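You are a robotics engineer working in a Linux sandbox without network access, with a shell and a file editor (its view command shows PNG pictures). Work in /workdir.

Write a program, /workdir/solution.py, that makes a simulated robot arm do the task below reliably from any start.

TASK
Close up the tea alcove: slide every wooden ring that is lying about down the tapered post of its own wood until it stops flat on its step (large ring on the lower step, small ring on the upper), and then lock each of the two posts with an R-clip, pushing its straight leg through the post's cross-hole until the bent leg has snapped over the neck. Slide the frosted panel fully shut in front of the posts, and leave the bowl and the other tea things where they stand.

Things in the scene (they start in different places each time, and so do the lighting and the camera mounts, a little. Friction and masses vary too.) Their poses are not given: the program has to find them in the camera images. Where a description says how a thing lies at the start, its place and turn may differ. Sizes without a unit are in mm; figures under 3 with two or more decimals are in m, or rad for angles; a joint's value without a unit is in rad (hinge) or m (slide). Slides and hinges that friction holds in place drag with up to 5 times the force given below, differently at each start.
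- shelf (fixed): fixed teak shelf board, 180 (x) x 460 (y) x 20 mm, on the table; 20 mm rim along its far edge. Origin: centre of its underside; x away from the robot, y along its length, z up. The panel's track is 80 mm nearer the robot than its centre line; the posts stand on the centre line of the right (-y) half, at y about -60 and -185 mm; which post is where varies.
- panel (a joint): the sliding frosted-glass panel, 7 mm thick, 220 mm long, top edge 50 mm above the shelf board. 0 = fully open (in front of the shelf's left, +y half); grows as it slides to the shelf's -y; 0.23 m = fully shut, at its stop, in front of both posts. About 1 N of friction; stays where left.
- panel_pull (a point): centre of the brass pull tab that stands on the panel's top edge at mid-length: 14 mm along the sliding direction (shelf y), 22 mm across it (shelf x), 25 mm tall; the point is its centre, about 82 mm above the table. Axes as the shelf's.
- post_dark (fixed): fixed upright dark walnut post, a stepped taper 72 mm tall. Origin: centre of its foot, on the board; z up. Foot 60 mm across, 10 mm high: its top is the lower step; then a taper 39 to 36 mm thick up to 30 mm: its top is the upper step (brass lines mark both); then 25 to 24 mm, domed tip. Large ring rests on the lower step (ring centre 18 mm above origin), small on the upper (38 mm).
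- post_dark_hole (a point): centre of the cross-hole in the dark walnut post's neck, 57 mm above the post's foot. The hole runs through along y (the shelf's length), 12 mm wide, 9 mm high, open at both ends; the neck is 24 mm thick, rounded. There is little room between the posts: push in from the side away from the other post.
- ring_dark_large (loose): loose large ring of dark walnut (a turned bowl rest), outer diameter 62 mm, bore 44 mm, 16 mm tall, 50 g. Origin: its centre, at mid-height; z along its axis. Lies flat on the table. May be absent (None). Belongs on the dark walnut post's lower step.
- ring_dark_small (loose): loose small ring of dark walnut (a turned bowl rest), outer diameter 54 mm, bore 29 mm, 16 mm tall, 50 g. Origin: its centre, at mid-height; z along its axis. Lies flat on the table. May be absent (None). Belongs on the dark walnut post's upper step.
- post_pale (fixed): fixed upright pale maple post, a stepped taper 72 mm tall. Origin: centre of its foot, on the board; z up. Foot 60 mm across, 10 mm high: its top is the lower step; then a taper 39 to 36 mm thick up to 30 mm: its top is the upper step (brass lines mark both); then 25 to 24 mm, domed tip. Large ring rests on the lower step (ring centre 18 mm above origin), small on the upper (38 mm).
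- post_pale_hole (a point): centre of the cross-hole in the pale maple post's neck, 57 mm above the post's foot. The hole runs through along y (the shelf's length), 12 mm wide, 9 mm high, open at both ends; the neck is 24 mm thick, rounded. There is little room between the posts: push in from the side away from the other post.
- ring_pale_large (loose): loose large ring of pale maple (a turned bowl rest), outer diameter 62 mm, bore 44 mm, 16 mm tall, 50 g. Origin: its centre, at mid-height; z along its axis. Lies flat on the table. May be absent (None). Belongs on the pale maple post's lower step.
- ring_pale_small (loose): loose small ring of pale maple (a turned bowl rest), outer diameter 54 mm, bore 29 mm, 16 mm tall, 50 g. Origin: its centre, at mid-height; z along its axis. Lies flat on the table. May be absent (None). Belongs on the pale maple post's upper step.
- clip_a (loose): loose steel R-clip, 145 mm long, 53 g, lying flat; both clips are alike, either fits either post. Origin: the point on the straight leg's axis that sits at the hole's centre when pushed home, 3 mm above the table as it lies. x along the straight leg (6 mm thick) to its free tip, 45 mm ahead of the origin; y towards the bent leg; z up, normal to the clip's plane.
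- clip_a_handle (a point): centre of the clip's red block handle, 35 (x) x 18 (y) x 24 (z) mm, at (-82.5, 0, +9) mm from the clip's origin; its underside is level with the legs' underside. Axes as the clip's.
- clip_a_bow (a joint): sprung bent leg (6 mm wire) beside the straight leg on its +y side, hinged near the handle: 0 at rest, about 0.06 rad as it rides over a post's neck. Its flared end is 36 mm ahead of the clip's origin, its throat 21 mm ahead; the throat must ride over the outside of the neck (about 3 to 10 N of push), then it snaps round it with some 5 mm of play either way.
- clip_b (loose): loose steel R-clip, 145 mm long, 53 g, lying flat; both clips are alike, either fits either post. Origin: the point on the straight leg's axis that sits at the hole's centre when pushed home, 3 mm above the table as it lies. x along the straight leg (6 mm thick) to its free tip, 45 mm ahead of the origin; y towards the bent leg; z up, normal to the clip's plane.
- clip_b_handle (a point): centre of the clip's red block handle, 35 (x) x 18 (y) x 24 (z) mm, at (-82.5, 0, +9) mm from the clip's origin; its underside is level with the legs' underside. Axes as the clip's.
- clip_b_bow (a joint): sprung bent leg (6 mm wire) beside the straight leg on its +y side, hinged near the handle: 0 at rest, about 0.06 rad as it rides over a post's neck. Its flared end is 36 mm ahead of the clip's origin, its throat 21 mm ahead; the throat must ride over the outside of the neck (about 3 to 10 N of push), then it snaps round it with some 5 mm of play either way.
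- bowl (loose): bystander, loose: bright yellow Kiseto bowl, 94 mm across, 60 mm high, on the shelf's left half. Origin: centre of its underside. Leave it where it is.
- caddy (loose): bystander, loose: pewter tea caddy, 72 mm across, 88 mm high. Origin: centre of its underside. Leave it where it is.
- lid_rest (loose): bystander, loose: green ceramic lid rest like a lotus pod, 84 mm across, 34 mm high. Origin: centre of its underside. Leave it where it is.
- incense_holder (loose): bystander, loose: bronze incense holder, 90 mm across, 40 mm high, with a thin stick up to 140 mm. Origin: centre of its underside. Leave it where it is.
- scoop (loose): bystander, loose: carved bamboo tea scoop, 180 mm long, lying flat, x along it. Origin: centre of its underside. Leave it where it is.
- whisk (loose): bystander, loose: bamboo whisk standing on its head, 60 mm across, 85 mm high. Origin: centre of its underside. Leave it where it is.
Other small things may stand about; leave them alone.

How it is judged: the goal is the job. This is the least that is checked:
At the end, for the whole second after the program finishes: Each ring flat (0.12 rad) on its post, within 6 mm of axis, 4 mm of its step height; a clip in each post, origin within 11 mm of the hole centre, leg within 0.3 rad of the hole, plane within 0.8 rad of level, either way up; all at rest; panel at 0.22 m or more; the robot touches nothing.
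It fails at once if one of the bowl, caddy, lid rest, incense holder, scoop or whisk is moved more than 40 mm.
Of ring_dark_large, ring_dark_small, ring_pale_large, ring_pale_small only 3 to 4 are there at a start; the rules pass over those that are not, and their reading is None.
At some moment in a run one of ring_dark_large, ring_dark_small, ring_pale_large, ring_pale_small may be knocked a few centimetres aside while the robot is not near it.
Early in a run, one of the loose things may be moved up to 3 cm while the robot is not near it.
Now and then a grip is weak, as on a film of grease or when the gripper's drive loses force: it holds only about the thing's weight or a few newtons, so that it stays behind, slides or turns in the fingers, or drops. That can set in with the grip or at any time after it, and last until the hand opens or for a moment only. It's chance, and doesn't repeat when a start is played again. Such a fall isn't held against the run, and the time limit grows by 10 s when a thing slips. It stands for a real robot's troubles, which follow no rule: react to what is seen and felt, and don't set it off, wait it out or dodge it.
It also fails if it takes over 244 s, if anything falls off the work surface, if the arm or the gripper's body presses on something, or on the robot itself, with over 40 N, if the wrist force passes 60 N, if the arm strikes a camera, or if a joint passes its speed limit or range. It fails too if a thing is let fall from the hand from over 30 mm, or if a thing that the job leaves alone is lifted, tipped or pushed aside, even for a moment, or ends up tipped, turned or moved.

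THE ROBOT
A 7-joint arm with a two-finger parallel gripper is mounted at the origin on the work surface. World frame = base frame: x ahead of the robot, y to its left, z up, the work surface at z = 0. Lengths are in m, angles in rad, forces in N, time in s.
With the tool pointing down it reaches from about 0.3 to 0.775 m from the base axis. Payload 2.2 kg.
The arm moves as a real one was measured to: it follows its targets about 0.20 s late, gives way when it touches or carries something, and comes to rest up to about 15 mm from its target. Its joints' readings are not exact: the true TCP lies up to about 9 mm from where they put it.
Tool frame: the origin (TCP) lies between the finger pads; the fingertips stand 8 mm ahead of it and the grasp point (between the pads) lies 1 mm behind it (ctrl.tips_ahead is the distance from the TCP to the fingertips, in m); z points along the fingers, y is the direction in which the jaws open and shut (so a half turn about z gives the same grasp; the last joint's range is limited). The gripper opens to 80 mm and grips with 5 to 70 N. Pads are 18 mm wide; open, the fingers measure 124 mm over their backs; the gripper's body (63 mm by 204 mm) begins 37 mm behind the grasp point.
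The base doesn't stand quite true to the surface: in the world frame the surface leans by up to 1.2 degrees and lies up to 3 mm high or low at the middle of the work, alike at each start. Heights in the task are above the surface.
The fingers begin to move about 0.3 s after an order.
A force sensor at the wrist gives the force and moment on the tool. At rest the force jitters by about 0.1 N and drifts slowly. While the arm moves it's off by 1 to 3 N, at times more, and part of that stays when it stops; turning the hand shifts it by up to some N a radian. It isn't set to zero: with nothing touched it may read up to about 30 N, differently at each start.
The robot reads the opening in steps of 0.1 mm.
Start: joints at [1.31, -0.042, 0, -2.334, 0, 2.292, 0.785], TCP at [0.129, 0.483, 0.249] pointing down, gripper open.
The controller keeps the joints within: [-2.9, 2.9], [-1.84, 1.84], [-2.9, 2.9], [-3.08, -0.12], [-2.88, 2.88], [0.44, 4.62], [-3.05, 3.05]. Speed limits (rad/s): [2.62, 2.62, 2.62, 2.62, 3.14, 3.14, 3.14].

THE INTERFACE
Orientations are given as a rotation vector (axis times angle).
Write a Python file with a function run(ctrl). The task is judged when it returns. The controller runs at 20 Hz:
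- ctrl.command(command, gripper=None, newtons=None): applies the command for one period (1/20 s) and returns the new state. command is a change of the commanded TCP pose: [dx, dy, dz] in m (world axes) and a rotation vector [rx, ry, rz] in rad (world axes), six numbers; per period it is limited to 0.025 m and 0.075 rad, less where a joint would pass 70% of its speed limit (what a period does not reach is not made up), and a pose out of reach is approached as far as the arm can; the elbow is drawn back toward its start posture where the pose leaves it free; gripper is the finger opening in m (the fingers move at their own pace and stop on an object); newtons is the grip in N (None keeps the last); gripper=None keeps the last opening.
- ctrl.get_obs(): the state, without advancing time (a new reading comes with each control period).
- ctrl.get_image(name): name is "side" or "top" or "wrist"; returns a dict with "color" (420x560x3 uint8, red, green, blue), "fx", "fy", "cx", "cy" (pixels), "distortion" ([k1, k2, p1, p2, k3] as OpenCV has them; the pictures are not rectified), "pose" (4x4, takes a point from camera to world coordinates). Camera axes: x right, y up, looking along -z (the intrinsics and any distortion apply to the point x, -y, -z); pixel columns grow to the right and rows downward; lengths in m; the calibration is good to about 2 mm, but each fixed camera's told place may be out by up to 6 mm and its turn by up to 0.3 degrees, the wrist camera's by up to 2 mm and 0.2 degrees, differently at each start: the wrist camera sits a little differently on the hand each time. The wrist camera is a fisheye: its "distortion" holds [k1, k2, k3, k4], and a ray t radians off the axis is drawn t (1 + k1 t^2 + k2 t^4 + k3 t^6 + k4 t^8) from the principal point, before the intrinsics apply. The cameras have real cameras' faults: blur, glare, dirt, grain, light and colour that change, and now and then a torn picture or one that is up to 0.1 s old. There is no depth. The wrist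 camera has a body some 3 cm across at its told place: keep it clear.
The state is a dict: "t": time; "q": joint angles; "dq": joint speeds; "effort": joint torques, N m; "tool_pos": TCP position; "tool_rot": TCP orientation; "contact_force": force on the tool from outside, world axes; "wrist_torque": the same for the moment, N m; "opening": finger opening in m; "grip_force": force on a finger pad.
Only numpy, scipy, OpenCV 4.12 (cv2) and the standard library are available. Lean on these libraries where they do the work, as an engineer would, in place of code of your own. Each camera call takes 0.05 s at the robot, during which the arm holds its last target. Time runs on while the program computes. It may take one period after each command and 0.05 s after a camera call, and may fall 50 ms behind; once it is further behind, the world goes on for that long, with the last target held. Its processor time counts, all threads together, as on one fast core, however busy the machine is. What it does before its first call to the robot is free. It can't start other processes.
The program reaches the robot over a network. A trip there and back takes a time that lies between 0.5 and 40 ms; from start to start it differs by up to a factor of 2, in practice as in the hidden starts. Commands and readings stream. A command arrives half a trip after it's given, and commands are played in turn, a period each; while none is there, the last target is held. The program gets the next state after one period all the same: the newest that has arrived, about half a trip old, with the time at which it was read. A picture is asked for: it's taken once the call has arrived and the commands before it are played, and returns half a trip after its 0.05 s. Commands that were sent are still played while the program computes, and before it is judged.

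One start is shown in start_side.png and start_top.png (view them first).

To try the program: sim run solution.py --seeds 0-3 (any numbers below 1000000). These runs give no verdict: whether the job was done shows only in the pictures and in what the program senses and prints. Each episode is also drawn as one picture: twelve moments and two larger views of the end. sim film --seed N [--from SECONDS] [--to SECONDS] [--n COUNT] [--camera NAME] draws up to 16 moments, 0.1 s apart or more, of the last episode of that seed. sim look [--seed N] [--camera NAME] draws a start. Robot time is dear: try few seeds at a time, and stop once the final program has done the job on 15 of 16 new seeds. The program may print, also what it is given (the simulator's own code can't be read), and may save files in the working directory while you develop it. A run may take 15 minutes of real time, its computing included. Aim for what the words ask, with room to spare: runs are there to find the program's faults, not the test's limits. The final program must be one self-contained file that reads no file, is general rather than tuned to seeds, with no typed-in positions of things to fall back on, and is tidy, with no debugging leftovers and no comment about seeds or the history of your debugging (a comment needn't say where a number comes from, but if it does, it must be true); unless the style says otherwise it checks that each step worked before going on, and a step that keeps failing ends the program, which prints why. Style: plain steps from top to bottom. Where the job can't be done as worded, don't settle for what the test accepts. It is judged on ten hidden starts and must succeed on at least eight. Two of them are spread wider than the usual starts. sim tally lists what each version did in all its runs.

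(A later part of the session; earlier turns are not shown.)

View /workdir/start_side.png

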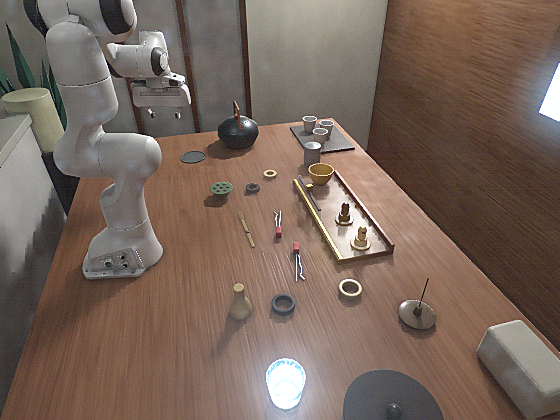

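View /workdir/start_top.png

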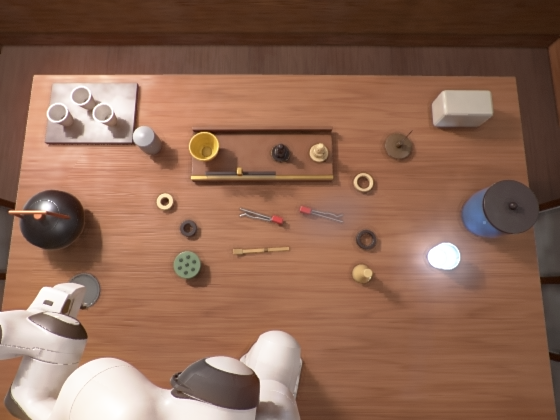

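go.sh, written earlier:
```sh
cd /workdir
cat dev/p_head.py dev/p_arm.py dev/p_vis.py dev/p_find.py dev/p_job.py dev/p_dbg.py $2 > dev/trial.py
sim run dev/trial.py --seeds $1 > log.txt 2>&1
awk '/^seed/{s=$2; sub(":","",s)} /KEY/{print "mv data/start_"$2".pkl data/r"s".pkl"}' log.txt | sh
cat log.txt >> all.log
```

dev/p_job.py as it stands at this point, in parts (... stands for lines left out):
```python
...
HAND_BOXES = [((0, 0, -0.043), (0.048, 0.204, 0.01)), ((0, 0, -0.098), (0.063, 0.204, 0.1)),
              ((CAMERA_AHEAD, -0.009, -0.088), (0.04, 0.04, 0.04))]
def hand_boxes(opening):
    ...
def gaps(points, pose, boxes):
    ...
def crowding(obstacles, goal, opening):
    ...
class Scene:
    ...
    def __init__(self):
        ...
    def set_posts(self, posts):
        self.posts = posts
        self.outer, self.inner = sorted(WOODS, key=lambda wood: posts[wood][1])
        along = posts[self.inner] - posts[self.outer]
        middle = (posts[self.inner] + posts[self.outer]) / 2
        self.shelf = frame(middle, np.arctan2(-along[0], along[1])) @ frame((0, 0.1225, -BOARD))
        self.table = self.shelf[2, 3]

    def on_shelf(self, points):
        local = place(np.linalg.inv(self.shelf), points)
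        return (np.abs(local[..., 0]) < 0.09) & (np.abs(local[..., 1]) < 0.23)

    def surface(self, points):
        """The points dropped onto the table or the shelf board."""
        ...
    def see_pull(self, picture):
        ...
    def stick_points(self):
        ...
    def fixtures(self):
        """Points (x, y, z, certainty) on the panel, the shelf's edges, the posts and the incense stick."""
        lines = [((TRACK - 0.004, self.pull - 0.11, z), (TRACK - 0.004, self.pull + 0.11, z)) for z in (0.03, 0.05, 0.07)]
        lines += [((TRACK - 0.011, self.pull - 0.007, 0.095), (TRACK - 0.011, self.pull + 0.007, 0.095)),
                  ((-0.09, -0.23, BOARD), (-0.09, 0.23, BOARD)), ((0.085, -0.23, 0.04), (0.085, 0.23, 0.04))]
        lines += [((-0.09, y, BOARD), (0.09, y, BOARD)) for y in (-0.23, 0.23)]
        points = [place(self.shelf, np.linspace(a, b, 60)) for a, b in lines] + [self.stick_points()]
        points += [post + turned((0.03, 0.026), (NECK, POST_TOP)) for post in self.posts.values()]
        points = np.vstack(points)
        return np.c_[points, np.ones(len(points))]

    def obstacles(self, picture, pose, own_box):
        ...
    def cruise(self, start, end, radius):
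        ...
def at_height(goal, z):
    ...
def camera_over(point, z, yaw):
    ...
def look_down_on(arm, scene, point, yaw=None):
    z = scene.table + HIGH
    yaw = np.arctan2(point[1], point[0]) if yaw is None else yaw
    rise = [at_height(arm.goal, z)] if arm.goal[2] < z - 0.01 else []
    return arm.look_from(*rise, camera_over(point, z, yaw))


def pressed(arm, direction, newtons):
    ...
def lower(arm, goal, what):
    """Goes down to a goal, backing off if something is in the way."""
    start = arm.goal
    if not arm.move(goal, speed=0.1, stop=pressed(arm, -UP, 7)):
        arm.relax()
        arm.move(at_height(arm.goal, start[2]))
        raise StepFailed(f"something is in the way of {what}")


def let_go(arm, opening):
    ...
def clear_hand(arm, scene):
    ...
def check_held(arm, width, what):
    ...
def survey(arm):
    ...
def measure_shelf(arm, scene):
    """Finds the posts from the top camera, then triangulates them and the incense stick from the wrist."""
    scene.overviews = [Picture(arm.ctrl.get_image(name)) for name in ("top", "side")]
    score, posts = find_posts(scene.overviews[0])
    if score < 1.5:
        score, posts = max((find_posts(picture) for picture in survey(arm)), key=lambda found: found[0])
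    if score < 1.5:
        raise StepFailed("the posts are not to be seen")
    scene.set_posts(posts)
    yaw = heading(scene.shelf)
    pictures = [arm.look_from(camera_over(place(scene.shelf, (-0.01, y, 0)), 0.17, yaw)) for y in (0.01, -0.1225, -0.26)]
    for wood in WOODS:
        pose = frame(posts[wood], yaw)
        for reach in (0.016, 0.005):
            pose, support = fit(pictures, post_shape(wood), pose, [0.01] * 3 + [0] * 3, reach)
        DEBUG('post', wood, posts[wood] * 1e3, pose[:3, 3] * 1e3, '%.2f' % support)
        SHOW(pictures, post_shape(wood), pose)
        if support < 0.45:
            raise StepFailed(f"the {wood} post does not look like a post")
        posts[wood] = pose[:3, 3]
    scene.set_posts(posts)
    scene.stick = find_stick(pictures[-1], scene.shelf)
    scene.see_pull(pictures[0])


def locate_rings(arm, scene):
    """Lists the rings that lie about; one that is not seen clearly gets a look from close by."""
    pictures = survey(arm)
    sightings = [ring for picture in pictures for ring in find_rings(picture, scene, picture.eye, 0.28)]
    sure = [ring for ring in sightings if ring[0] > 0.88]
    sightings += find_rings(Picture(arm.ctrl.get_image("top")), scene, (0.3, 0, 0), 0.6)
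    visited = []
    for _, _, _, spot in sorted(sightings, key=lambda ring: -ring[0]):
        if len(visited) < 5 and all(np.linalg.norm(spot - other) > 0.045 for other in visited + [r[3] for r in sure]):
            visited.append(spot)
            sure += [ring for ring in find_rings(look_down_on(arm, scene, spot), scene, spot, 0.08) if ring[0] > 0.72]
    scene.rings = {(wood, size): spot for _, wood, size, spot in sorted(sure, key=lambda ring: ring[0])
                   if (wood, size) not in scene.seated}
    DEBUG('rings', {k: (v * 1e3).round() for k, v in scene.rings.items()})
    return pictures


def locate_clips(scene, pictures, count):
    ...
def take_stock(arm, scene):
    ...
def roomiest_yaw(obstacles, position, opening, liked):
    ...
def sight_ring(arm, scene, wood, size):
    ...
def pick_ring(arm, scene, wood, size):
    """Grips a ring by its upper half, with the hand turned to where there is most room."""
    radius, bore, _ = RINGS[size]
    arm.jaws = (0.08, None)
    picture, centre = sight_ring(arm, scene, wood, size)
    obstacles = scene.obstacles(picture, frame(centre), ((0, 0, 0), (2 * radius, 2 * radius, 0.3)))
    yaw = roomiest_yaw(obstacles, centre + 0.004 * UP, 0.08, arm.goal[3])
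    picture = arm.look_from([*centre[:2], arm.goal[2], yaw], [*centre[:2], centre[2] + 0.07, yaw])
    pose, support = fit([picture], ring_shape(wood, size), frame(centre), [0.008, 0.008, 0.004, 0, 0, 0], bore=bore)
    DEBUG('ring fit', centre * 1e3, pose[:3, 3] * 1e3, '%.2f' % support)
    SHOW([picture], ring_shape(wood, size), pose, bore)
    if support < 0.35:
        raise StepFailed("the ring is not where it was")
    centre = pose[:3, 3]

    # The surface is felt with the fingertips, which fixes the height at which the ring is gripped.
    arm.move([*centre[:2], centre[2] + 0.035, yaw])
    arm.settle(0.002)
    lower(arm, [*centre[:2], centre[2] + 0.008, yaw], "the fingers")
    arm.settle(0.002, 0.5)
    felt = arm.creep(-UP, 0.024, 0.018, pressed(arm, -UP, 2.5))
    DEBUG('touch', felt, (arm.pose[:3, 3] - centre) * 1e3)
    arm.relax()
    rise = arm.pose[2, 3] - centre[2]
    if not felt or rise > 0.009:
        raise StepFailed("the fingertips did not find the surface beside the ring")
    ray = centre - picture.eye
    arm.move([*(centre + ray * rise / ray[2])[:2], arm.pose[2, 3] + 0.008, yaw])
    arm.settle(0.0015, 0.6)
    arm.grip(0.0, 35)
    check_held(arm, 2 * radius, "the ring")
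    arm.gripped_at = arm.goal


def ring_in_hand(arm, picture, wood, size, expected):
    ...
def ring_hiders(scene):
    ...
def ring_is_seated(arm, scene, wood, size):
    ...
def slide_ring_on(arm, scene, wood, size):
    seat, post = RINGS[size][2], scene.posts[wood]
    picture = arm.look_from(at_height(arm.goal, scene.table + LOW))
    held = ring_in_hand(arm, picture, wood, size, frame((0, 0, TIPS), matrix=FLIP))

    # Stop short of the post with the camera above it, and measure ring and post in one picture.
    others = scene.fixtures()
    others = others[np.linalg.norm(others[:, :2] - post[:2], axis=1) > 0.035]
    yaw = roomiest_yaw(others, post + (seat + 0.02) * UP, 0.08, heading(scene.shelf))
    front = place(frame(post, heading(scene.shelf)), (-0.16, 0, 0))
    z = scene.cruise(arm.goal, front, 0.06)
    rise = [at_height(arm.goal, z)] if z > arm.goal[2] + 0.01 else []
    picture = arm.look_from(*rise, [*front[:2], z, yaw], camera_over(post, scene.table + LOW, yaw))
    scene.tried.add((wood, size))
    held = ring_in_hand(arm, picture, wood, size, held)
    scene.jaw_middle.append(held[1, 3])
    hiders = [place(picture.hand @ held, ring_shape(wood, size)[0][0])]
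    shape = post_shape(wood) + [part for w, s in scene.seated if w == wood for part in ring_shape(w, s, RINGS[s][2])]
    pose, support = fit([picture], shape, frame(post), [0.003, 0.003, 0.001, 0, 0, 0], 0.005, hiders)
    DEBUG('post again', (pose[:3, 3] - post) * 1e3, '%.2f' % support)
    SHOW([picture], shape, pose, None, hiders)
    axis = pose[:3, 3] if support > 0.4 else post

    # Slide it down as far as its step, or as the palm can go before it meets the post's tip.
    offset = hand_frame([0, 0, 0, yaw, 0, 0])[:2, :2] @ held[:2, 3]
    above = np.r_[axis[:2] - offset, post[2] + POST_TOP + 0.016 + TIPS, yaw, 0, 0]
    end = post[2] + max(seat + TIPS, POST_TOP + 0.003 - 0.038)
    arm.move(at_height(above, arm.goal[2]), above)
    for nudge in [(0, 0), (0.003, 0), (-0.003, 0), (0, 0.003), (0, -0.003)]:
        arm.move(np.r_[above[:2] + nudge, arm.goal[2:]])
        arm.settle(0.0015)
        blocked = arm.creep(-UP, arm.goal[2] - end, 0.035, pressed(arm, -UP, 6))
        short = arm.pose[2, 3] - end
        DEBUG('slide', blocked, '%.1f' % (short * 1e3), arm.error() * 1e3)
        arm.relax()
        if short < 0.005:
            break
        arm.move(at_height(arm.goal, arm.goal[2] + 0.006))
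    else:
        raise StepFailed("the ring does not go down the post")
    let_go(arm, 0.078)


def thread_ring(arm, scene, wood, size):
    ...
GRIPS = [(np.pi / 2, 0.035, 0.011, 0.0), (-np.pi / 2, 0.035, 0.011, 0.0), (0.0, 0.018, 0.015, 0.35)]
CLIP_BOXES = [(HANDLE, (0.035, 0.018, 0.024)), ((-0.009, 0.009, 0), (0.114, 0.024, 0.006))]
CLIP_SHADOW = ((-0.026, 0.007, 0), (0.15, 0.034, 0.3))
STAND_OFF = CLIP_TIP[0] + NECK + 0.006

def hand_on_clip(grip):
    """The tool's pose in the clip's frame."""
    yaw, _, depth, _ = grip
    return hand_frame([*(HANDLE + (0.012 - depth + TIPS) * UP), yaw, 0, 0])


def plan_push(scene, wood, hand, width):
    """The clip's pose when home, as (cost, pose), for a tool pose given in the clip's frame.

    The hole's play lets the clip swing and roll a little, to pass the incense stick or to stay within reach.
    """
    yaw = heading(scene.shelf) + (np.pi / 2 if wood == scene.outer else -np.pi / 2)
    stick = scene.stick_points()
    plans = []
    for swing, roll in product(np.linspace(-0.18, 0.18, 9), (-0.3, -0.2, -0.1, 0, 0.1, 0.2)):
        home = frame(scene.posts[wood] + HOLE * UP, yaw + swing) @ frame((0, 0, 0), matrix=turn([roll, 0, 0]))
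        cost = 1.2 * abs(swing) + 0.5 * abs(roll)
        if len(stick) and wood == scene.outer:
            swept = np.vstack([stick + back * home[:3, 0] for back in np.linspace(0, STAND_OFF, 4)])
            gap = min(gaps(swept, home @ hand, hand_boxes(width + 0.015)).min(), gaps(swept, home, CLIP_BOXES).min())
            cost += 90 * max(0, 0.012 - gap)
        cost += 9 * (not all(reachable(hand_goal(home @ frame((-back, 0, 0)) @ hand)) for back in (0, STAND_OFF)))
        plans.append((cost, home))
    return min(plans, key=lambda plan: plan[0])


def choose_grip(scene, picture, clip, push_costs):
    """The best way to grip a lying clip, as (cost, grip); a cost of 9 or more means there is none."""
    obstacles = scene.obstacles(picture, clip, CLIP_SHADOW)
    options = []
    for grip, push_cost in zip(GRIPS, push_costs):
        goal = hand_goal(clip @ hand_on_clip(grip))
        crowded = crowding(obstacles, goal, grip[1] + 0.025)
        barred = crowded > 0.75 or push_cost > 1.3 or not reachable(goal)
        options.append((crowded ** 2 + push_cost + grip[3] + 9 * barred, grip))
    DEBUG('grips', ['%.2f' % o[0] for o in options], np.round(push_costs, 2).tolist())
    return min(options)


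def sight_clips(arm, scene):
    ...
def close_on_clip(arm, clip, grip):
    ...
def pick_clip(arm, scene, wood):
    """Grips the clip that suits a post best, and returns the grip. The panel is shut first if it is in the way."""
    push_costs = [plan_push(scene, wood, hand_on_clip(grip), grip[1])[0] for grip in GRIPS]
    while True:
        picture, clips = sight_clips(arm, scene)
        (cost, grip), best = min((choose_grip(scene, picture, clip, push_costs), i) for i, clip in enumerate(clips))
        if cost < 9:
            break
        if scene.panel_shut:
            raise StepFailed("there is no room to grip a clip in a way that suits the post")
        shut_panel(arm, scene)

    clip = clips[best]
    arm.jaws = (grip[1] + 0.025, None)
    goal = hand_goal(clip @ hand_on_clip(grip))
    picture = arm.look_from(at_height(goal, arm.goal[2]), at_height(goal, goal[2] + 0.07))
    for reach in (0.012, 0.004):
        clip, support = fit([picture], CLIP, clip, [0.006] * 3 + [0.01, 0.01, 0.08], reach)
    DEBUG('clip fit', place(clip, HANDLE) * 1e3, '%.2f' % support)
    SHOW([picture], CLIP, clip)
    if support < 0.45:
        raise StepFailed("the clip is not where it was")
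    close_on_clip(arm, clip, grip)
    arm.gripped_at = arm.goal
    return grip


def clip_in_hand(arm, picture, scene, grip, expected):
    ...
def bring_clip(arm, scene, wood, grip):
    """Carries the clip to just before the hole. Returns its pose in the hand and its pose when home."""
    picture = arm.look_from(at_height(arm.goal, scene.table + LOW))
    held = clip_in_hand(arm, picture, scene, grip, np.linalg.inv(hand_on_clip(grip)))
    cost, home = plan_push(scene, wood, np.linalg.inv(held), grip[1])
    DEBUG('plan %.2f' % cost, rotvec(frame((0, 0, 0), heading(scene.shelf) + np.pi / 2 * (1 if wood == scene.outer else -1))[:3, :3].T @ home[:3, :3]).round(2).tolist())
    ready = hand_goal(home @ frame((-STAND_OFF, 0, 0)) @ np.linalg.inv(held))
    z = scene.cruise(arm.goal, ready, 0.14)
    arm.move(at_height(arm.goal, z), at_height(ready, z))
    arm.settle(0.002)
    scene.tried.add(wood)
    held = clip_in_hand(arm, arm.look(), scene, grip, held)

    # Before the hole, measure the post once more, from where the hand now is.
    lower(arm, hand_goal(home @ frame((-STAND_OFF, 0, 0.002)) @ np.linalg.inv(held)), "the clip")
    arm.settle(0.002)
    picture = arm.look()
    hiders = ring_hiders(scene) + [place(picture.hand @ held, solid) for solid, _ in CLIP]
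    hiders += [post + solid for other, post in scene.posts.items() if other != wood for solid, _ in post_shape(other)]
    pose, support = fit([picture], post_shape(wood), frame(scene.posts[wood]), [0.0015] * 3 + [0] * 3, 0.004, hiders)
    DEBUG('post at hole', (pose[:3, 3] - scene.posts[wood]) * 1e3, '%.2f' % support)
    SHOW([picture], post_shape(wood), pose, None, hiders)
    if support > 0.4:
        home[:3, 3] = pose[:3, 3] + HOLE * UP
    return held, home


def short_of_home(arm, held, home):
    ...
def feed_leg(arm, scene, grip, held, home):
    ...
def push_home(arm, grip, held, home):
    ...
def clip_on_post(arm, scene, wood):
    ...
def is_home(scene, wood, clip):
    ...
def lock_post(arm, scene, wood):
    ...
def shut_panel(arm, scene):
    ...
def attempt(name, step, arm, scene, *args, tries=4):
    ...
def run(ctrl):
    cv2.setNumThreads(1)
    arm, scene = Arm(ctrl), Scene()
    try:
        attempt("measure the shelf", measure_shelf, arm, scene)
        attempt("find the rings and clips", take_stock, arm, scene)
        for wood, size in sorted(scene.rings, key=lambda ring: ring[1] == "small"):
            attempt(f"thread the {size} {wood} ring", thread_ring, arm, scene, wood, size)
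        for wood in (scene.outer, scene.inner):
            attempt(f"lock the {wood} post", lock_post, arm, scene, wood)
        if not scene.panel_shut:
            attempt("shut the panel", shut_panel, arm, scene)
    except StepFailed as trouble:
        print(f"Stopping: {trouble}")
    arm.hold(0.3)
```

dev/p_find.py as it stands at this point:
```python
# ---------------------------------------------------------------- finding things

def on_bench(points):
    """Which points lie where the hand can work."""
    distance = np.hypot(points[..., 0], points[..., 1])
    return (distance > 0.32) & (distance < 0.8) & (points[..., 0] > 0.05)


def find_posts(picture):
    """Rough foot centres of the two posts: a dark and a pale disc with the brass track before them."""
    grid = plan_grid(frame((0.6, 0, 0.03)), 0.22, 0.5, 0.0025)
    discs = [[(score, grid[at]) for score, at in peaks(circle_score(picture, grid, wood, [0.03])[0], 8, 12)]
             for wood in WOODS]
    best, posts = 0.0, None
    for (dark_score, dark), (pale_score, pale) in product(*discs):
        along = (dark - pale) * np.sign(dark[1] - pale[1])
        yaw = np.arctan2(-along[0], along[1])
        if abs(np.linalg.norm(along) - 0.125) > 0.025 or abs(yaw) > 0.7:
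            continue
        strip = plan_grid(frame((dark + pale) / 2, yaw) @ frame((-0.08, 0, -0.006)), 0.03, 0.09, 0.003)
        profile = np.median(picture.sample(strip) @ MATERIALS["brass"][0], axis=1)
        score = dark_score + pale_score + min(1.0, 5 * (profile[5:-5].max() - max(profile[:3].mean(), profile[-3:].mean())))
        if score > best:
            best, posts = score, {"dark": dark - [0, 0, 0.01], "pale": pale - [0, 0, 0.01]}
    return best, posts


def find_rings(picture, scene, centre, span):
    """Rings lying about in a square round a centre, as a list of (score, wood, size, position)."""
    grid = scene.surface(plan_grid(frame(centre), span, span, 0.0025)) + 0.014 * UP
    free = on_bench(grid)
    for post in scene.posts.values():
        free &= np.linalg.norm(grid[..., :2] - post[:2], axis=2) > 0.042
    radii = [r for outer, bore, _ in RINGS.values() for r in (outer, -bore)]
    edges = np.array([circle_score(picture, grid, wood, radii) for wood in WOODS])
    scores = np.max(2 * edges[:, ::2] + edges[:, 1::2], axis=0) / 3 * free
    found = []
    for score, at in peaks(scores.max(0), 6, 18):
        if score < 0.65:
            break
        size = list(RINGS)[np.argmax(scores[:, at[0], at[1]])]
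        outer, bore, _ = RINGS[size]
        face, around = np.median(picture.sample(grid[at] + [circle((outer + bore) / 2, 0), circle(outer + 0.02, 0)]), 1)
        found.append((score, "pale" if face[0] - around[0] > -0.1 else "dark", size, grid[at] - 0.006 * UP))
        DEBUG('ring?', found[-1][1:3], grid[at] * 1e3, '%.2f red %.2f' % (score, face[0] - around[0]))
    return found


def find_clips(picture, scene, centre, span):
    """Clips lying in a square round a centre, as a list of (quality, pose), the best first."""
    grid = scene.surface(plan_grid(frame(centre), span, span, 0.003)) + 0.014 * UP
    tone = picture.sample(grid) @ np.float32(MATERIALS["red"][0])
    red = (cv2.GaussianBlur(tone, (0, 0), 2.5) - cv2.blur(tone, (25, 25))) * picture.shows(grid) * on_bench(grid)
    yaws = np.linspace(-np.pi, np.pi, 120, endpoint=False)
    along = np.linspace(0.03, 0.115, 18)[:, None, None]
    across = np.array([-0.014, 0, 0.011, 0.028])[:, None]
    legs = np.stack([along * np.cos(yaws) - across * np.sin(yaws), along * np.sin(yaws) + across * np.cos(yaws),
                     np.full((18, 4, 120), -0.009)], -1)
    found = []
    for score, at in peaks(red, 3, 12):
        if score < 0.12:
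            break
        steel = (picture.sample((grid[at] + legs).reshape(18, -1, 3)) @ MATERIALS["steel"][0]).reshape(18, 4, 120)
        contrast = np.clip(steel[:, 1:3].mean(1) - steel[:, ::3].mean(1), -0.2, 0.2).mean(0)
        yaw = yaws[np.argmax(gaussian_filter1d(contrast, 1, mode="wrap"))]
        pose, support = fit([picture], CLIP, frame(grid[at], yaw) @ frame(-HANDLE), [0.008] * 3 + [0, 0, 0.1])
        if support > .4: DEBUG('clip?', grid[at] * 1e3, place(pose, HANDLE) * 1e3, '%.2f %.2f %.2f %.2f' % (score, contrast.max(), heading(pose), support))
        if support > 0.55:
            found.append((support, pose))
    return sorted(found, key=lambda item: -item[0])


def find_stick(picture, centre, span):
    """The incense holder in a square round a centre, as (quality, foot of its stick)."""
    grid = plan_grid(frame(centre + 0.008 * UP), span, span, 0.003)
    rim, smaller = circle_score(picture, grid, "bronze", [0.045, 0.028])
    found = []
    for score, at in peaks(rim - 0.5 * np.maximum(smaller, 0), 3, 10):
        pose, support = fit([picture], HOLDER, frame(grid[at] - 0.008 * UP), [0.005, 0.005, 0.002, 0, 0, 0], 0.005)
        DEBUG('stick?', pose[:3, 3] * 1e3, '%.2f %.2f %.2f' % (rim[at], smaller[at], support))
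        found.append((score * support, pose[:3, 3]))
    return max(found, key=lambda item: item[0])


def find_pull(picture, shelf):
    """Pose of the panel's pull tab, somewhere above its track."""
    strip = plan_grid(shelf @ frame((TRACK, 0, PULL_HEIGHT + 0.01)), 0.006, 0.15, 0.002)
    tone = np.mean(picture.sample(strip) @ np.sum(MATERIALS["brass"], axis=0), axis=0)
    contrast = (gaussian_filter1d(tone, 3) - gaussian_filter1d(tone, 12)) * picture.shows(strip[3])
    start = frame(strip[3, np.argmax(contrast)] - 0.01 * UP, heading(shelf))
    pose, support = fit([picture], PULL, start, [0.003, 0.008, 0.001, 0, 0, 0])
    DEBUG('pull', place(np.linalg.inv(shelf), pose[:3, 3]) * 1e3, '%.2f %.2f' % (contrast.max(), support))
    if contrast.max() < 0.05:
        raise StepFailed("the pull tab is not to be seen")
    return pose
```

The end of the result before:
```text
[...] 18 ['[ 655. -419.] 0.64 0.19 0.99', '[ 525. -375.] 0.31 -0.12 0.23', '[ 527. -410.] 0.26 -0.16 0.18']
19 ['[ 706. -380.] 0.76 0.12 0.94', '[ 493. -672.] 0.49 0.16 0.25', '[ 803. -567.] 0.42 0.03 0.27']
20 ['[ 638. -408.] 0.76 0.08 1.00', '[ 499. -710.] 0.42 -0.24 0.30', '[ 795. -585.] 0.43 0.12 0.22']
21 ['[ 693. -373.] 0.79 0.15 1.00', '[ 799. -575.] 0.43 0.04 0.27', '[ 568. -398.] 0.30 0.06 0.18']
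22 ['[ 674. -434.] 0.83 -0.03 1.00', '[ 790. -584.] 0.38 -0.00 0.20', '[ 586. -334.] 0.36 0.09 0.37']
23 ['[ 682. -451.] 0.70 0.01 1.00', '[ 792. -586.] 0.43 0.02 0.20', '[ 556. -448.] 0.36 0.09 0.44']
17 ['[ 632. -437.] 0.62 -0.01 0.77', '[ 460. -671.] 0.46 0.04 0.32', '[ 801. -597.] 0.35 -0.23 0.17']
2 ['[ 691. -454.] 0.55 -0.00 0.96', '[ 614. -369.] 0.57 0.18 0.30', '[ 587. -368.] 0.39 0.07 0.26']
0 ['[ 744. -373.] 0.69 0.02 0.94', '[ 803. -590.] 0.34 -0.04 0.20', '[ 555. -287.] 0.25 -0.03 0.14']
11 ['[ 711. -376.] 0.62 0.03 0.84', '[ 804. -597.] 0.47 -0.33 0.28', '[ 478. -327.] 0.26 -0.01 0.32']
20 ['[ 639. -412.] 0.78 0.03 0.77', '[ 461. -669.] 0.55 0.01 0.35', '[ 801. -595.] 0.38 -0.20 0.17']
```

```bash
cd /workdir; python3 - <<'E'
exec(open('dev/ed.py').read())
J.sub('''    scene.stick = find_stick(pictures[-1], scene.shelf)
    scene.see_pull(pictures[0])
''','''    scene.see_pull(pictures[0])
    beside = place(scene.shelf, (0, -0.43, 0))
    quality, stick = max((find_stick(picture, beside, 0.19) for picture in (pictures[-1], scene.overviews[0])),
                         key=lambda found: found[0])
    scene.stick = stick if quality > 0.27 else None


def measure_stick(arm, scene):
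    """The outer clip passes close to the incense stick, which may have been moved since the start."""
    picture = look_down_on(arm, scene, scene.stick, heading(scene.shelf))
    quality, stick = find_stick(picture, scene.stick, 0.09)
    if quality < 0.22:
        raise StepFailed("the incense holder is not where it was")
    scene.stick = stick
''')
J.sub('''        points = np.vstack(points)
        return np.c_[points, np.ones(len(points))]''','''        points = np.vstack(points)
        drift = (self.stick_points()[::4, None] + circle(0.03, 0, 8)).reshape(-1, 3)  # where it may be by now
        return np.vstack([np.c_[points, np.ones(len(points))], np.c_[drift, np.full(len(drift), 0.4)]])''')
J.sub('''    return arm.look_from(*rise, camera_over(point, z, yaw))''','''    goal = camera_over(point, z, yaw)
    goal[:2] *= max(1, 0.35 / np.hypot(*goal[:2]))
    return arm.look_from(*rise, goal)''')
J.between("    for nudge in [(0, 0)",'''    else:
        raise StepFailed("the ring does not go down''','''    for attempt_angle in np.arange(6) * 2.4:
        arm.settle(0.0015)
        free = arm.force
        arm.creep(-UP, arm.goal[2] - end, 0.035, pressed(arm, -UP, 5))
        sideways = (arm.force - free) * [1, 1, 0]
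        DEBUG('slide', '%.1f' % ((arm.pose[2, 3] - end) * 1e3), arm.error() * 1e3, arm.force - free)
        arm.relax()
        if arm.goal[2] < end + 0.0045:
            break
        # It is caught: rise a little, and shift the way the post pushes, or else try round about.
        if np.linalg.norm(sideways) > 1.5:
            aside = arm.goal[:2] + 0.002 * unit(sideways)[:2]
        else:
            aside = above[:2] + 0.003 * np.array([-np.cos(attempt_angle), np.sin(attempt_angle)])
        arm.move(np.r_[aside, arm.goal[2] + 0.004, arm.goal[3:]])
''')
J.s=J.s.replace("attempt_angle","angle")
J.sub("arm.grip(0.0, 35)","arm.grip(0.0, 45)")
J.between("def plan_push","def choose_grip",'''def plan_push(scene, wood, hand, width):
    """The clip's pose when home, as (cost, pose), for a tool pose given in the clip's frame.

    The hole's play lets the clip swing, dip and roll a little, to pass the incense stick or to stay within reach.
    """
    stick = scene.stick_points() if wood == scene.outer else []
    turns = np.array(list(product((-0.2, -0.1, 0, 0.1, 0.2), (0, 0.04, 0.08, 0.12), np.linspace(-0.18, 0.18, 9))))
    best = (np.inf, None)
    for cost, (roll, dip, swing) in sorted(zip(np.abs(turns) @ (0.5, 1.6, 1.2), turns.tolist())):
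        if cost > best[0]:
            break
        home = scene.hole(wood) @ frame((0, 0, 0), matrix=Rotation.from_euler("xyz", (roll, dip, swing)).as_matrix())
        if len(stick):
            swept = np.vstack([stick + back * home[:3, 0] for back in np.linspace(0, STAND_OFF, 4)])
            gap = min(gaps(swept, home @ hand, hand_boxes(width + 0.015)).min(), gaps(swept, home, CLIP_BOXES).min())
            cost += 100 * max(0, 0.012 - gap)
        cost += 9 * (not all(reachable(hand_goal(home @ frame((-back, 0, 0)) @ hand)) for back in (0, STAND_OFF)))
        if cost < best[0]:
            best = cost, home
    return best


''')
J.sub('''    def on_shelf''','''    def hole(self, wood):
        """The pose of a clip that lies straight and home in a post."""
        return frame(self.posts[wood] + HOLE * UP, heading(self.shelf) + (np.pi / 2 if wood == self.outer else -np.pi / 2))

    def on_shelf''')
J.sub('''    yaw = heading(scene.shelf)
    hole = frame(scene.posts[wood] + HOLE * UP, yaw + (np.pi / 2 if wood == scene.outer else -np.pi / 2))
    z = scene.table + 0.165
''','''    hole, z = scene.hole(wood), scene.table + 0.165
    yaw = heading(scene.shelf) + np.pi / 2 * np.round((arm.goal[3] - heading(scene.shelf)) / (np.pi / 2))
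''')
J.sub("rotvec(frame((0, 0, 0), heading(scene.shelf) + np.pi / 2 * (1 if wood == scene.outer else -1))[:3, :3].T @","rotvec(scene.hole(wood)[:3, :3].T @")
J.sub('''def choose_grip(scene, picture, clip, push_costs):''','''def choose_grip(arm, scene, picture, clip, push_costs):''')
J.sub("choose_grip(scene, picture, clip, push_costs), i)","choose_grip(arm, scene, picture, clip, push_costs), i)")
J.sub('''        options.append((crowded ** 2 + push_cost + grip[3] + 9 * barred, grip))''','''        options.append((crowded ** 2 + push_cost + grip[3] + 0.03 * abs(goal[3] - arm.goal[3]) + 9 * barred, grip))''')
J.sub('''        for wood in (scene.outer, scene.inner):''','''        if scene.stick is not None:
            attempt("measure the incense stick", measure_stick, arm, scene)
        for wood in (scene.outer, scene.inner):''')
J.sub("arm.move(goal, speed=0.1, stop","arm.move(goal, speed=0.08, stop")
J.sub("if ring[0] > 0.72]","if ring[0] > 0.74]")
D.sub("if score < 0.65:","if score < 0.67:")
E
time bash dev/go.sh 17,19,14,9; grep -v 'ring?\|clip?\|stick?' log.txt
```

```text
seed 17: ran (156.05 s, 1.36 s of it while the program computed)
  peaks (forces smoothed over 0.04 s; joint_speed as a share of its limit): {'wrist_N': 12.76, 'joint_speed': 0.51}
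  printed:
       [6.2] post dark [ 637.5 -297.5   20. ] [ 652.2 -316.5   26.2] 0.71
       [6.2] post pale [ 640. -175.   20.] [ 655.7 -189.    22.9] 0.86
       [6.2] pull [-79.8  82.3  82.4] 0.41 0.72
      6.2 s  measure the shelf: done
       [12.7] rings {('dark', 'large'): array([ 466., -276.,   13.]), ('pale', 'large'): array([559., 368.,  13.]), ('pale', 'small'): array([419., 260.,  13.])}
     12.7 s  find the rings and clips: done
       [15.9] yaw -0.54 liked -0.54 cost 0.00
       [17.8] ring fit [ 468.5 -273.8   12.6] [ 468.5 -270.7   10.2] 0.76
       [21.0] touch True [-0.3  0.1 -1.3]
     24.2 s  thread the large dark ring: the ring is not in the fingers
       [27.1] yaw -0.53 liked -0.53 cost 0.00
       [28.9] ring fit [ 468.5 -271.3   12.6] [ 468.  -269.8    9.7] 0.76
       [32.0] touch True [-0.1  0.3 -0.8]
       [35.4] ring in hand [-1.3 -1.8  7.1] tilt 0.02 sup 0.91
       [35.4] yaw 0.76 liked -0.03 cost 0.05
       [38.0] ring in hand [ 0.3 -2.   8.2] tilt 0.04 sup 0.79
       [38.0] post again [-1.2  2.4  0. ] 1.00
       [42.2] slide 2.2 [-0.9  0.2 -2.2] [0.2 0.3 0.2]
       [45.0] seated? [-1.4  0.5 -3.4] tilt 0.00 sup 0.53
     45.0 s  thread the large dark ring: done
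       [48.2] yaw -0.99 liked 0.58 cost 0.11
       [51.1] ring fit [496.  375.1  12.6] [496.5 375.9  15.6] 0.82
       [54.0] touch True [-0.4 -0.8  1.4]
       [57.2] ring in hand [-2.6 -2.   7.9] tilt 0.02 sup 0.88
       [57.2] yaw -0.81 liked -0.03 cost 0.05
       [60.2] ring in hand [-2.8 -2.2  7.9] tilt 0.02 sup 0.81
       [60.2] post again [1.1 1.1 0.1] 1.00
       [64.1] slide 2.3 [-0.8  0.5 -2.3] [ 0.1 -0.6 -0.2]
       [67.1] seated? [1.4 0.4 2.7] tilt 0.01 sup 0.97
     67.1 s  thread the large pale ring: done
       [69.2] yaw 2.65 liked 0.56 cost 0.34
       [72.3] ring fit [418.5 260.1  12.6] [415.1 257.3  14.3] 0.85
       [75.6] touch True [-0.2 -0.3  0.4]
       [78.9] ring in hand [ 1.1 -1.1  8.6] tilt 0.03 sup 0.79
       [78.9] yaw -0.03 liked -0.03 cost 0.01
       [82.5] ring in hand [ 1.5 -1.9  7.8] tilt 0.02 sup 0.78
       [82.5] post again [-0.   1.   0.2] 1.00
       [86.2] slide 1.5 [ 0.2 -0.7 -1.5] [-0.7  0.6 -0.1]
       [89.1] seated? [1.7 0.5 3.7] tilt 0.00 sup 0.90
     89.1 s  thread the small pale ring: done
     91.5 s  measure the incense stick: done
       [94.2] grips ['11.08', '0.59', '11.27'] [1.84, 0.4, 1.5]
       [94.2] grips ['13.20', '11.66', '13.15'] [1.84, 0.4, 1.5]
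       [96.7] clip fit [431.8 173.3  14. ] 0.89
       [101.6] clip in hand [-2.3 -2.   8.2] [   0.4 -132.7   12.1] 0.92
       [101.6] plan 0.40 [-0.01, 0.12, 0.13]
       [105.3] clip in hand [-1.9 -2.1  8.1] [   2.4 -132.8    9.7] 0.87
       [106.9] post at hole [0.1 0.9 0.6] 0.37
       [110.0] feed 0 0 50.4 [-3.7 -0.4 -0.3]
       [112.4] pushed -1.5 [ 3.5  1.8 -2.2]
       [114.9] clip on post [-7.2  4.4 -2.4] [-0.48, -0.19, -0.09] leg 0.21 0.86
    114.9 s  lock the dark post: done
       [117.5] grips ['11.15', '11.06', '10.69'] [0.0, 0.0, 0.0]
       [119.4] pull [-80.5  83.5  82.4] 0.35 1.00
       [125.9] panel force [ 3.9  2.9 -4.3]
       [127.5] panel True [ -80.  -113.2   86.2] [ 0.2 11.3 -0.5]
       [130.2] pull [ -79.8 -112.3   82.4] 0.34 0.78
       [132.5] grips ['10.14', '10.04', '0.64'] [0.0, 0.0, 0.0]
       [135.9] clip fit [512.6 -39.5  13.4] 0.92
       [140.9] clip in hand [ 2.3 -1.5  3.2] [132.4  -0.2  16.6] 0.71
       [140.9] plan 0.00 [0.0, 0.0, 0.0]
       [145.4] clip in hand [ 3.6 -1.7  2.1] [133.7  -0.2  15.8] 0.77
       [146.9] post at hole [-0.7 -0.6  0.4] 0.52
       [149.2] feed 0 0 45.9 [-0.7  0.4  0.1]
       [151.8] pushed -0.8 [0.6 0.5 0.6]
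       [154.1] clip on post [-4.   2.5 -0.5] [-0.4, -0.19, 0.06] leg 0.20 0.92
    154.1 s  lock the pale post: done
    KEY 1799228210357070
seed 19: ran (132.83 s, 1.0 s of it while the program computed)
  peaks (forces smoothed over 0.04 s; joint_speed as a share of its limit): {'wrist_N': 12.3, 'joint_speed': 0.53}
  printed:
       [6.0] post dark [ 665. -250.   20.] [ 668.5 -266.7   24. ] 0.78
       [6.0] post pale [ 675. -125.   20.] [ 678.3 -140.    22.2] 0.78
       [6.0] pull [-79.7  91.9  82.4] 0.32 0.41
      6.0 s  measure the shelf: done
       [12.4] rings {('pale', 'large'): array([426., 453.,  11.]), ('dark', 'large'): array([553., 363.,  11.]), ('pale', 'small'): array([ 551., -361.,   11.])}
     12.4 s  find the rings and clips: done
       [14.4] yaw 0.82 liked 0.82 cost 0.02
       [16.2] ring fit [423.5 452.6  11.1] [420.6 452.   14.7] 0.85
       [19.2] touch True [-0.5 -0.6  1.6]
       [22.3] ring in hand [-1.2 -2.5  7.9] tilt 0.02 sup 0.81
       [22.3] yaw -0.86 liked -0.08 cost 0.05
       [25.5] ring in hand [-0.6 -2.7  7.4] tilt 0.02 sup 0.82
       [25.5] post again [1.6 1.7 0.2] 1.00
       [29.4] slide 2.3 [-0.8  0.4 -2.3] [ 0.2  0.2 -0.1]
       [32.4] seated? [1.2 0.2 2.7] tilt 0.00 sup 0.97
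     32.4 s  thread the large pale ring: done
       [34.7] yaw 0.58 liked 0.58 cost 0.00
       [36.5] ring fit [551.  362.6  11.1] [546.2 363.4  14.3] 0.64
       [39.4] touch True [-0.7 -0.6  1.3]
       [42.4] ring in hand [-0.7 -2.2  7.2] tilt 0.01 sup 0.78
       [42.4] yaw -0.60 liked -0.08 cost 0.03
       [45.6] ring in hand [-1.1 -2.4  8.2] tilt 0.01 sup 0.81
       [45.6] post again [0.8 1.7 0.1] 0.93
       [49.6] slide 2.1 [-0.5  0.  -2.1] [-0.1  0.4  0.1]
       [52.3] seated? [ 0.7 -0.2 -0.5] tilt 0.00 sup 0.62
     52.3 s  thread the large dark ring: done
       [53.9] yaw -0.58 liked -0.58 cost 0.00
       [55.7] ring fit [ 518.9 -376.2   11.1] [ 518.  -373.8    8.1] 0.75
       [58.6] touch True [-0.5  0.5  0.7]
       [61.7] ring in hand [-1.8 -2.6  8.9] tilt 0.01 sup 0.73
       [61.7] yaw -0.08 liked -0.08 cost 0.00
       [63.8] ring in hand [-0.7 -2.5  7.9] tilt 0.01 sup 0.78
       [63.8] post again [0.4 0.9 0.2] 1.00
       [67.5] slide 1.0 [ 0.5 -1.1 -1. ] [-1.9  1.   0.7]
       [70.4] seated? [1.6 0.4 3.5] tilt 0.00 sup 1.00
     70.4 s  thread the small pale ring: done
     72.8 s  measure the incense stick: done
       [75.2] grips ['0.20', '0.13', '10.67'] [0.0, 0.0, 0.35]
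       [75.2] grips ['0.14', '0.06', '1.06'] [0.0, 0.0, 0.35]
       [77.1] clip fit [ 488.8 -112.    13.4] 0.83
       [82.0] clip in hand [-3.3 -2.7  7.8] [  -2.  -133.2   15.5] 0.85
       [82.0] plan 0.05 [-0.1, -0.0, -0.0]
       [84.6] clip in hand [-3.9 -2.5  9.5] [  -0.9 -133.1   15.3] 0.80
       [87.0] post at hole [0.3 0.9 0.1] 0.27
       [89.3] feed 0 0 45.8 [-0.3 -0.3 -1.2]
       [91.9] pushed -0.2 [-0.   1.5 -0.3]
       [94.2] clip on post [-5.3  4.5 -1.6] [-0.5, -0.18, -0.02] leg 0.18 0.78
     94.2 s  lock the dark post: done
       [96.7] grips ['0.08', '0.01', '0.42'] [0.0, 0.0, 0.0]
       [98.3] clip fit [452.6 -71.6  12.8] 0.76
       [103.2] clip in hand [-3.1 -2.6  7.8] [  -1.4 -133.2   14.6] 0.86
       [103.2] plan 0.00 [0.0, 0.0, 0.0]
       [107.4] clip in hand [-4.  -2.6  8.5] [  -0.5 -133.3   14.2] 0.77
       [108.8] post at hole [-0.1 -0.2  1.1] 0.76
       [111.3] feed 0 0 45.7 [-0.5  0.5  2. ]
       [113.8] pushed -0.8 [ 0.4  1.  -0.3]
       [116.3] clip on post [-1.1  3.3 -0.6] [-0.42, -0.18, 0.02] leg 0.18 0.88
    116.3 s  lock the pale post: done
       [120.0] pull [-80.7  92.9  82.5] 0.34 0.80
       [126.7] panel force [ 3.5  3.9 -5.5]
       [128.3] panel True [ -80.1 -114.4   85.6] [ 0.5 11.6 -2.1]
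       [131.0] pull [ -79.9 -112.6   82.4] 0.32 0.80
    131.0 s  shut the panel: done
    KEY 1799228156864876
seed 14: ran (146.0 s, 1.12 s of it while the program computed)
  peaks (forces smoothed over 0.04 s; joint_speed as a share of its limit): {'wrist_N': 12.45, 'joint_speed': 0.63}
  printed:
       [5.7] post dark [600. -65.  20.] [610.8 -75.1  24.8] 0.73
       [5.7] post pale [ 610.  -187.5   20. ] [ 616.2 -201.4   20.4] 0.87
       [5.7] pull [-82.4 113.8  82.5] 0.41 0.64
      5.7 s  measure the shelf: done
       [18.0] rings {('dark', 'large'): array([ 457., -421.,   11.]), ('pale', 'large'): array([541., 450.,  11.]), ('pale', 'small'): array([506., 368.,  11.])}
     18.0 s  find the rings and clips: done
       [18.9] yaw 0.56 liked -0.74 cost 0.08
       [21.6] ring fit [ 457.  -421.2   10.6] [ 455.1 -420.4    8.6] 0.42
       [24.8] touch True [-0.5  0.7  0.3]
       [27.8] ring in hand [ 1.3 -0.4  7.5] tilt 0.02 sup 0.69
       [27.8] yaw -0.48 liked 0.04 cost 0.03
       [30.2] ring in hand [ 0.5 -0.1  8.7] tilt 0.04 sup 0.76
       [30.2] post again [0.8 2.  0. ] 0.80
       [34.2] slide 1.8 [-0.3 -0.  -1.8] [-0.7  0.2  0.4]
       [37.0] seated? [0.6 0.1 1.1] tilt 0.00 sup 0.69
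     37.0 s  thread the large dark ring: done
       [39.4] yaw 1.74 liked 0.69 cost 0.09
       [42.0] ring fit [538.6 450.2  10.6] [540.  449.4  16.2] 0.86
       [45.1] touch True [-0.5 -1.   1.9]
       [48.1] ring in hand [ 0.2 -0.5  8.6] tilt 0.01 sup 0.71
       [48.1] yaw 0.83 liked 0.04 cost 0.05
       [51.6] ring in hand [ 0.3 -0.8  8.8] tilt 0.02 sup 0.84
       [51.6] post again [-0.8 -0.7  0.1] 1.00
       [55.5] slide 2.1 [-0.7  0.4 -2.1] [ 0.2  0.1 -0.1]
       [58.4] seated? [ 1.4 -1.  -1.7] tilt 0.00 sup 0.69
     58.4 s  thread the large pale ring: done
       [61.5] yaw 0.10 liked 0.63 cost 0.09
       [63.4] ring fit [473.6 395.2  10.6] [469.  396.2  13.8] 0.82
       [66.2] touch True [-0.3 -0.8  2.6]
       [69.6] ring in hand [-1.6 -1.   7.9] tilt 0.03 sup 0.72
       [69.6] yaw -0.48 liked 0.04 cost 0.03
       [72.6] ring in hand [-0.6 -1.1  7.2] tilt 0.02 sup 0.59
       [72.6] post again [2.1 1.5 0.3] 1.00
       [76.2] slide 2.4 [ 0.5 -0.6 -2.4] [-4.8  2.2  6.6]
       [79.0] seated? [ 1.  -0.8 -1.6] tilt 0.00 sup 0.66
     79.0 s  thread the small pale ring: done
     80.8 s  measure the incense stick: done
       [83.5] grips ['10.28', '10.20', '10.44'] [0.05, 0.0, 0.0]
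       [83.5] grips ['0.15', '0.13', '10.81'] [0.05, 0.0, 0.0]
       [87.0] clip fit [459.7 234.9  12.7] 0.75
       [92.0] clip in hand [-0.3 -1.   8.5] [   4.  -131.6   13.4] 0.87
       [92.0] plan 0.00 [0.0, 0.0, 0.0]
       [95.9] clip in hand [-0.  -0.9  8.6] [   4.5 -131.5   13.9] 0.77
       [98.5] post at hole [0.7 0.1 0. ] 0.57
       [100.9] feed 0 0 45.6 [-0.1 -0.2 -0. ]
       [103.4] pushed -1.3 [-0.1  1.9 -0.4]
       [105.9] clip on post [-4.7  2.9 -1. ] [-0.39, -0.15, 0.04] leg 0.15 0.75
    105.9 s  lock the pale post: done
       [107.8] grips ['10.10', '10.11', '0.53'] [0.0, 0.0, 0.0]
       [111.9] clip fit [ 481.6 -206.5    8.1] 0.71
       [117.1] clip in hand [ 2.  -0.5  1.7] [132.4   0.5  11.5] 0.79
       [117.1] plan 0.00 [0.0, 0.0, 0.0]
       [121.6] clip in hand [ 3.5 -0.4  0.8] [133.6   0.9  14.3] 0.75
       [123.1] post at hole [-0.4  1.2 -1.2] 0.62
       [125.5] feed 0 0 45.9 [-0.4 -0.2 -1.1]
       [128.1] pushed -0.8 [ 0.5  1.3 -1.1]
       [130.4] clip on post [-3.9  4.3 -0.3] [-0.47, -0.21, -0.04] leg 0.22 0.79
    130.4 s  lock the dark post: done
       [132.8] pull [-83.4 114.7  82.6] 0.40 0.88
       [139.9] panel force [ 3.3  1.7 -4.3]
       [141.4] panel True [ -80.4 -114.2   85.7] [-1.1 11.  -0.8]
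       [144.1] pull [ -80.9 -114.3   82.4] 0.30 0.88
    144.1 s  shut the panel: done
    KEY 1799228191663719
seed 9: ran (163.86 s, 0.85 s of it while the program computed)
  peaks (forces smoothed over 0.04 s; joint_speed as a share of its limit): {'wrist_N': 13.1, 'joint_speed': 0.53}
  printed:
       [5.9] post dark [ 695. -125.   20.] [ 696.4 -135.7   25.5] 0.75
       [5.9] post pale [692.5   0.   20. ] [691.8  -8.6  23.5] 0.75
       [5.9] pull [-81.5 113.   82.5] 0.23 0.30
      5.9 s  measure the shelf: done
       [15.9] rings {('dark', 'large'): array([ 550., -244.,   13.]), ('dark', 'small'): array([601., 403.,  13.]), ('pale', 'large'): array([ 612., -316.,   13.]), ('pale', 'small'): array([471., 313.,  13.])}
     15.9 s  find the rings and clips: done
       [16.7] yaw 0.11 liked -0.42 cost 0.34
       [18.6] ring fit [ 549.6 -243.7   12.5] [ 549.2 -240.4    9.7] 0.66
       [21.7] touch True [-0.7  0.4  0.2]
       [24.8] ring in hand [-0.1 -0.3  7.5] tilt 0.01 sup 0.80
       [24.8] yaw -0.49 liked 0.04 cost 0.03
       [27.0] ring in hand [ 0.  -0.2  7.1] tilt 0.01 sup 0.77
       [27.0] post again [0.2 2.  0.1] 0.97
       [31.0] slide 2.1 [-0.8  0.1 -2.1] [0.6 0.1 0.6]
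       [33.8] seated? [-0.3 -0.1 -2.4] tilt 0.00 sup 0.53
     33.8 s  thread the large dark ring: done
       [35.2] yaw -0.48 liked -0.48 cost 0.02
       [37.0] ring fit [ 614.6 -313.7   12.5] [ 613.1 -312.2    9.9] 0.79
       [40.1] touch True [-0.6  0.3 -0.3]
       [43.1] ring in hand [-1.2 -0.9  8.2] tilt 0.00 sup 0.68
       [43.1] yaw 0.82 liked 0.04 cost 0.05
       [46.0] ring in hand [-0.6 -0.6  7.7] tilt 0.01 sup 0.84
       [46.0] post again [-0.3  0.7  0.1] 1.00
       [50.2] slide 2.3 [-0.8 -0.3 -2.3] [-0.1 -0.1 -0.1]
       [53.0] seated? [0.2 0.2 1. ] tilt 0.00 sup 0.86
     53.0 s  thread the large pale ring: done
       [54.9] yaw 3.21 liked 0.59 cost 0.17
       [58.8] ring fit [598.6 402.6  12.5] [599.2 403.7  14.1] 0.45
       [61.9] touch True [-0.2 -0.8  2.6]
       [65.0] ring in hand [ 1.3 -0.3  9. ] tilt 0.05 sup 0.80
       [65.0] yaw 0.04 liked 0.04 cost 0.00
       [69.3] ring in hand [ 1.5 -0.3  8.4] tilt 0.06 sup 0.79
       [69.3] post again [-3.1  2.8  0.1] 0.95
       [73.0] slide 2.2 [-0.8  0.5 -2.2] [ 0.2  0.  -0.1]
       [75.9] seated? [ 0.2 -0.4 -1.6] tilt 0.00 sup 0.81
     75.9 s  thread the small dark ring: done
       [78.7] yaw 0.59 liked 0.59 cost 0.00
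       [80.5] ring fit [416.1 357.6  12.5] [412.3 358.3  14.4] 0.93
       [83.6] touch True [-0.5 -0.3  0.6]
       [87.0] ring in hand [-0.9 -0.6  7.5] tilt 0.01 sup 0.88
       [87.0] yaw 0.04 liked 0.04 cost 0.00
       [89.5] ring in hand [-1.3 -0.9  7.4] tilt 0.02 sup 0.75
       [89.5] post again [-3.1  2.2  0.2] 1.00
       [93.3] slide 2.1 [-0.8  0.2 -2.1] [-0.   0.2 -0.1]
       [96.1] seated? [1.4 0.5 3.2] tilt 0.00 sup 0.90
     96.1 s  thread the small pale ring: done
     99.0 s  measure the incense stick: done
       [101.7] grips ['0.03', '0.13', '0.41'] [0.0, 0.0, 0.0]
       [101.7] grips ['0.35', '0.34', '0.78'] [0.0, 0.0, 0.0]
       [103.6] clip fit [474.4  97.7  12.8] 0.83
       [109.2] clip in hand [-2.9 -0.4  8.6] [  0.3 130.2  14.7] 0.84
       [109.2] plan 0.00 [0.0, 0.0, 0.0]
       [112.6] clip in hand [-3.1 -0.3  9.3] [  1.3 130.4  13. ] 0.92
       [114.6] post at hole [-0.4  0.8  0.1] 0.23
       [117.3] feed 0 0 45.9 [-0.4 -0.2 -2. ]
       [119.9] pushed -1.2 [-0.   0.5 -1.8]
       [122.3] clip on post [-5.5  1.2 -2.1] [-0.51, -0.22, -0.03] leg 0.22 0.86
    122.3 s  lock the dark post: done
       [126.5] grips ['0.37', '0.37', '0.48'] [0.0, 0.0, 0.0]
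       [126.5] grips ['10.06', '10.16', '10.86'] [0.0, 0.0, 0.0]
       [129.2] clip fit [526.1 -63.7   8.9] 0.83
       [134.4] clip in hand [-1.8 -0.7  8.8] [   3.1 -131.4   12.5] 0.92
       [134.4] plan 0.00 [0.0, 0.0, 0.0]
       [137.5] clip in hand [-2.2 -0.5  9.5] [   3.2 -131.2   12.4] 0.90
       [139.1] post at hole [-0.   0.6  0.2] 0.50
       [141.5] feed 0 0 45.9 [-0.4  0.2  1.6]
       [144.0] pushed -1.2 [ 1.   0.8 -0.7]
       [146.7] clip on post [-2.1  2.3 -0.7] [-0.42, -0.17, 0.01] leg 0.17 0.85
    146.7 s  lock the pale post: done
       [150.6] pull [-82.2 114.8  82.5] 0.28 0.92
       [157.6] panel force [ 4.3  1.9 -5.7]
       [159.2] panel True [ -81.1 -113.2   85.2] [-0.8 11.3 -2.4]
       [162.0] pull [ -80.6 -113.2   82.4] 0.30 0.78
    162.0 s  shut the panel: done
    KEY 1799228250156155
seed 9 drawn, picture: /workdir/pics/film_41_9.png
seed 14 drawn, picture: /workdir/pics/film_41_14.png
seed 17 drawn, picture: /workdir/pics/film_41_17.png
seed 19 drawn, picture: /workdir/pics/film_41_19.png
4 run

real	4m44.833s
user	0m0.047s
sys	0m0.020s
```

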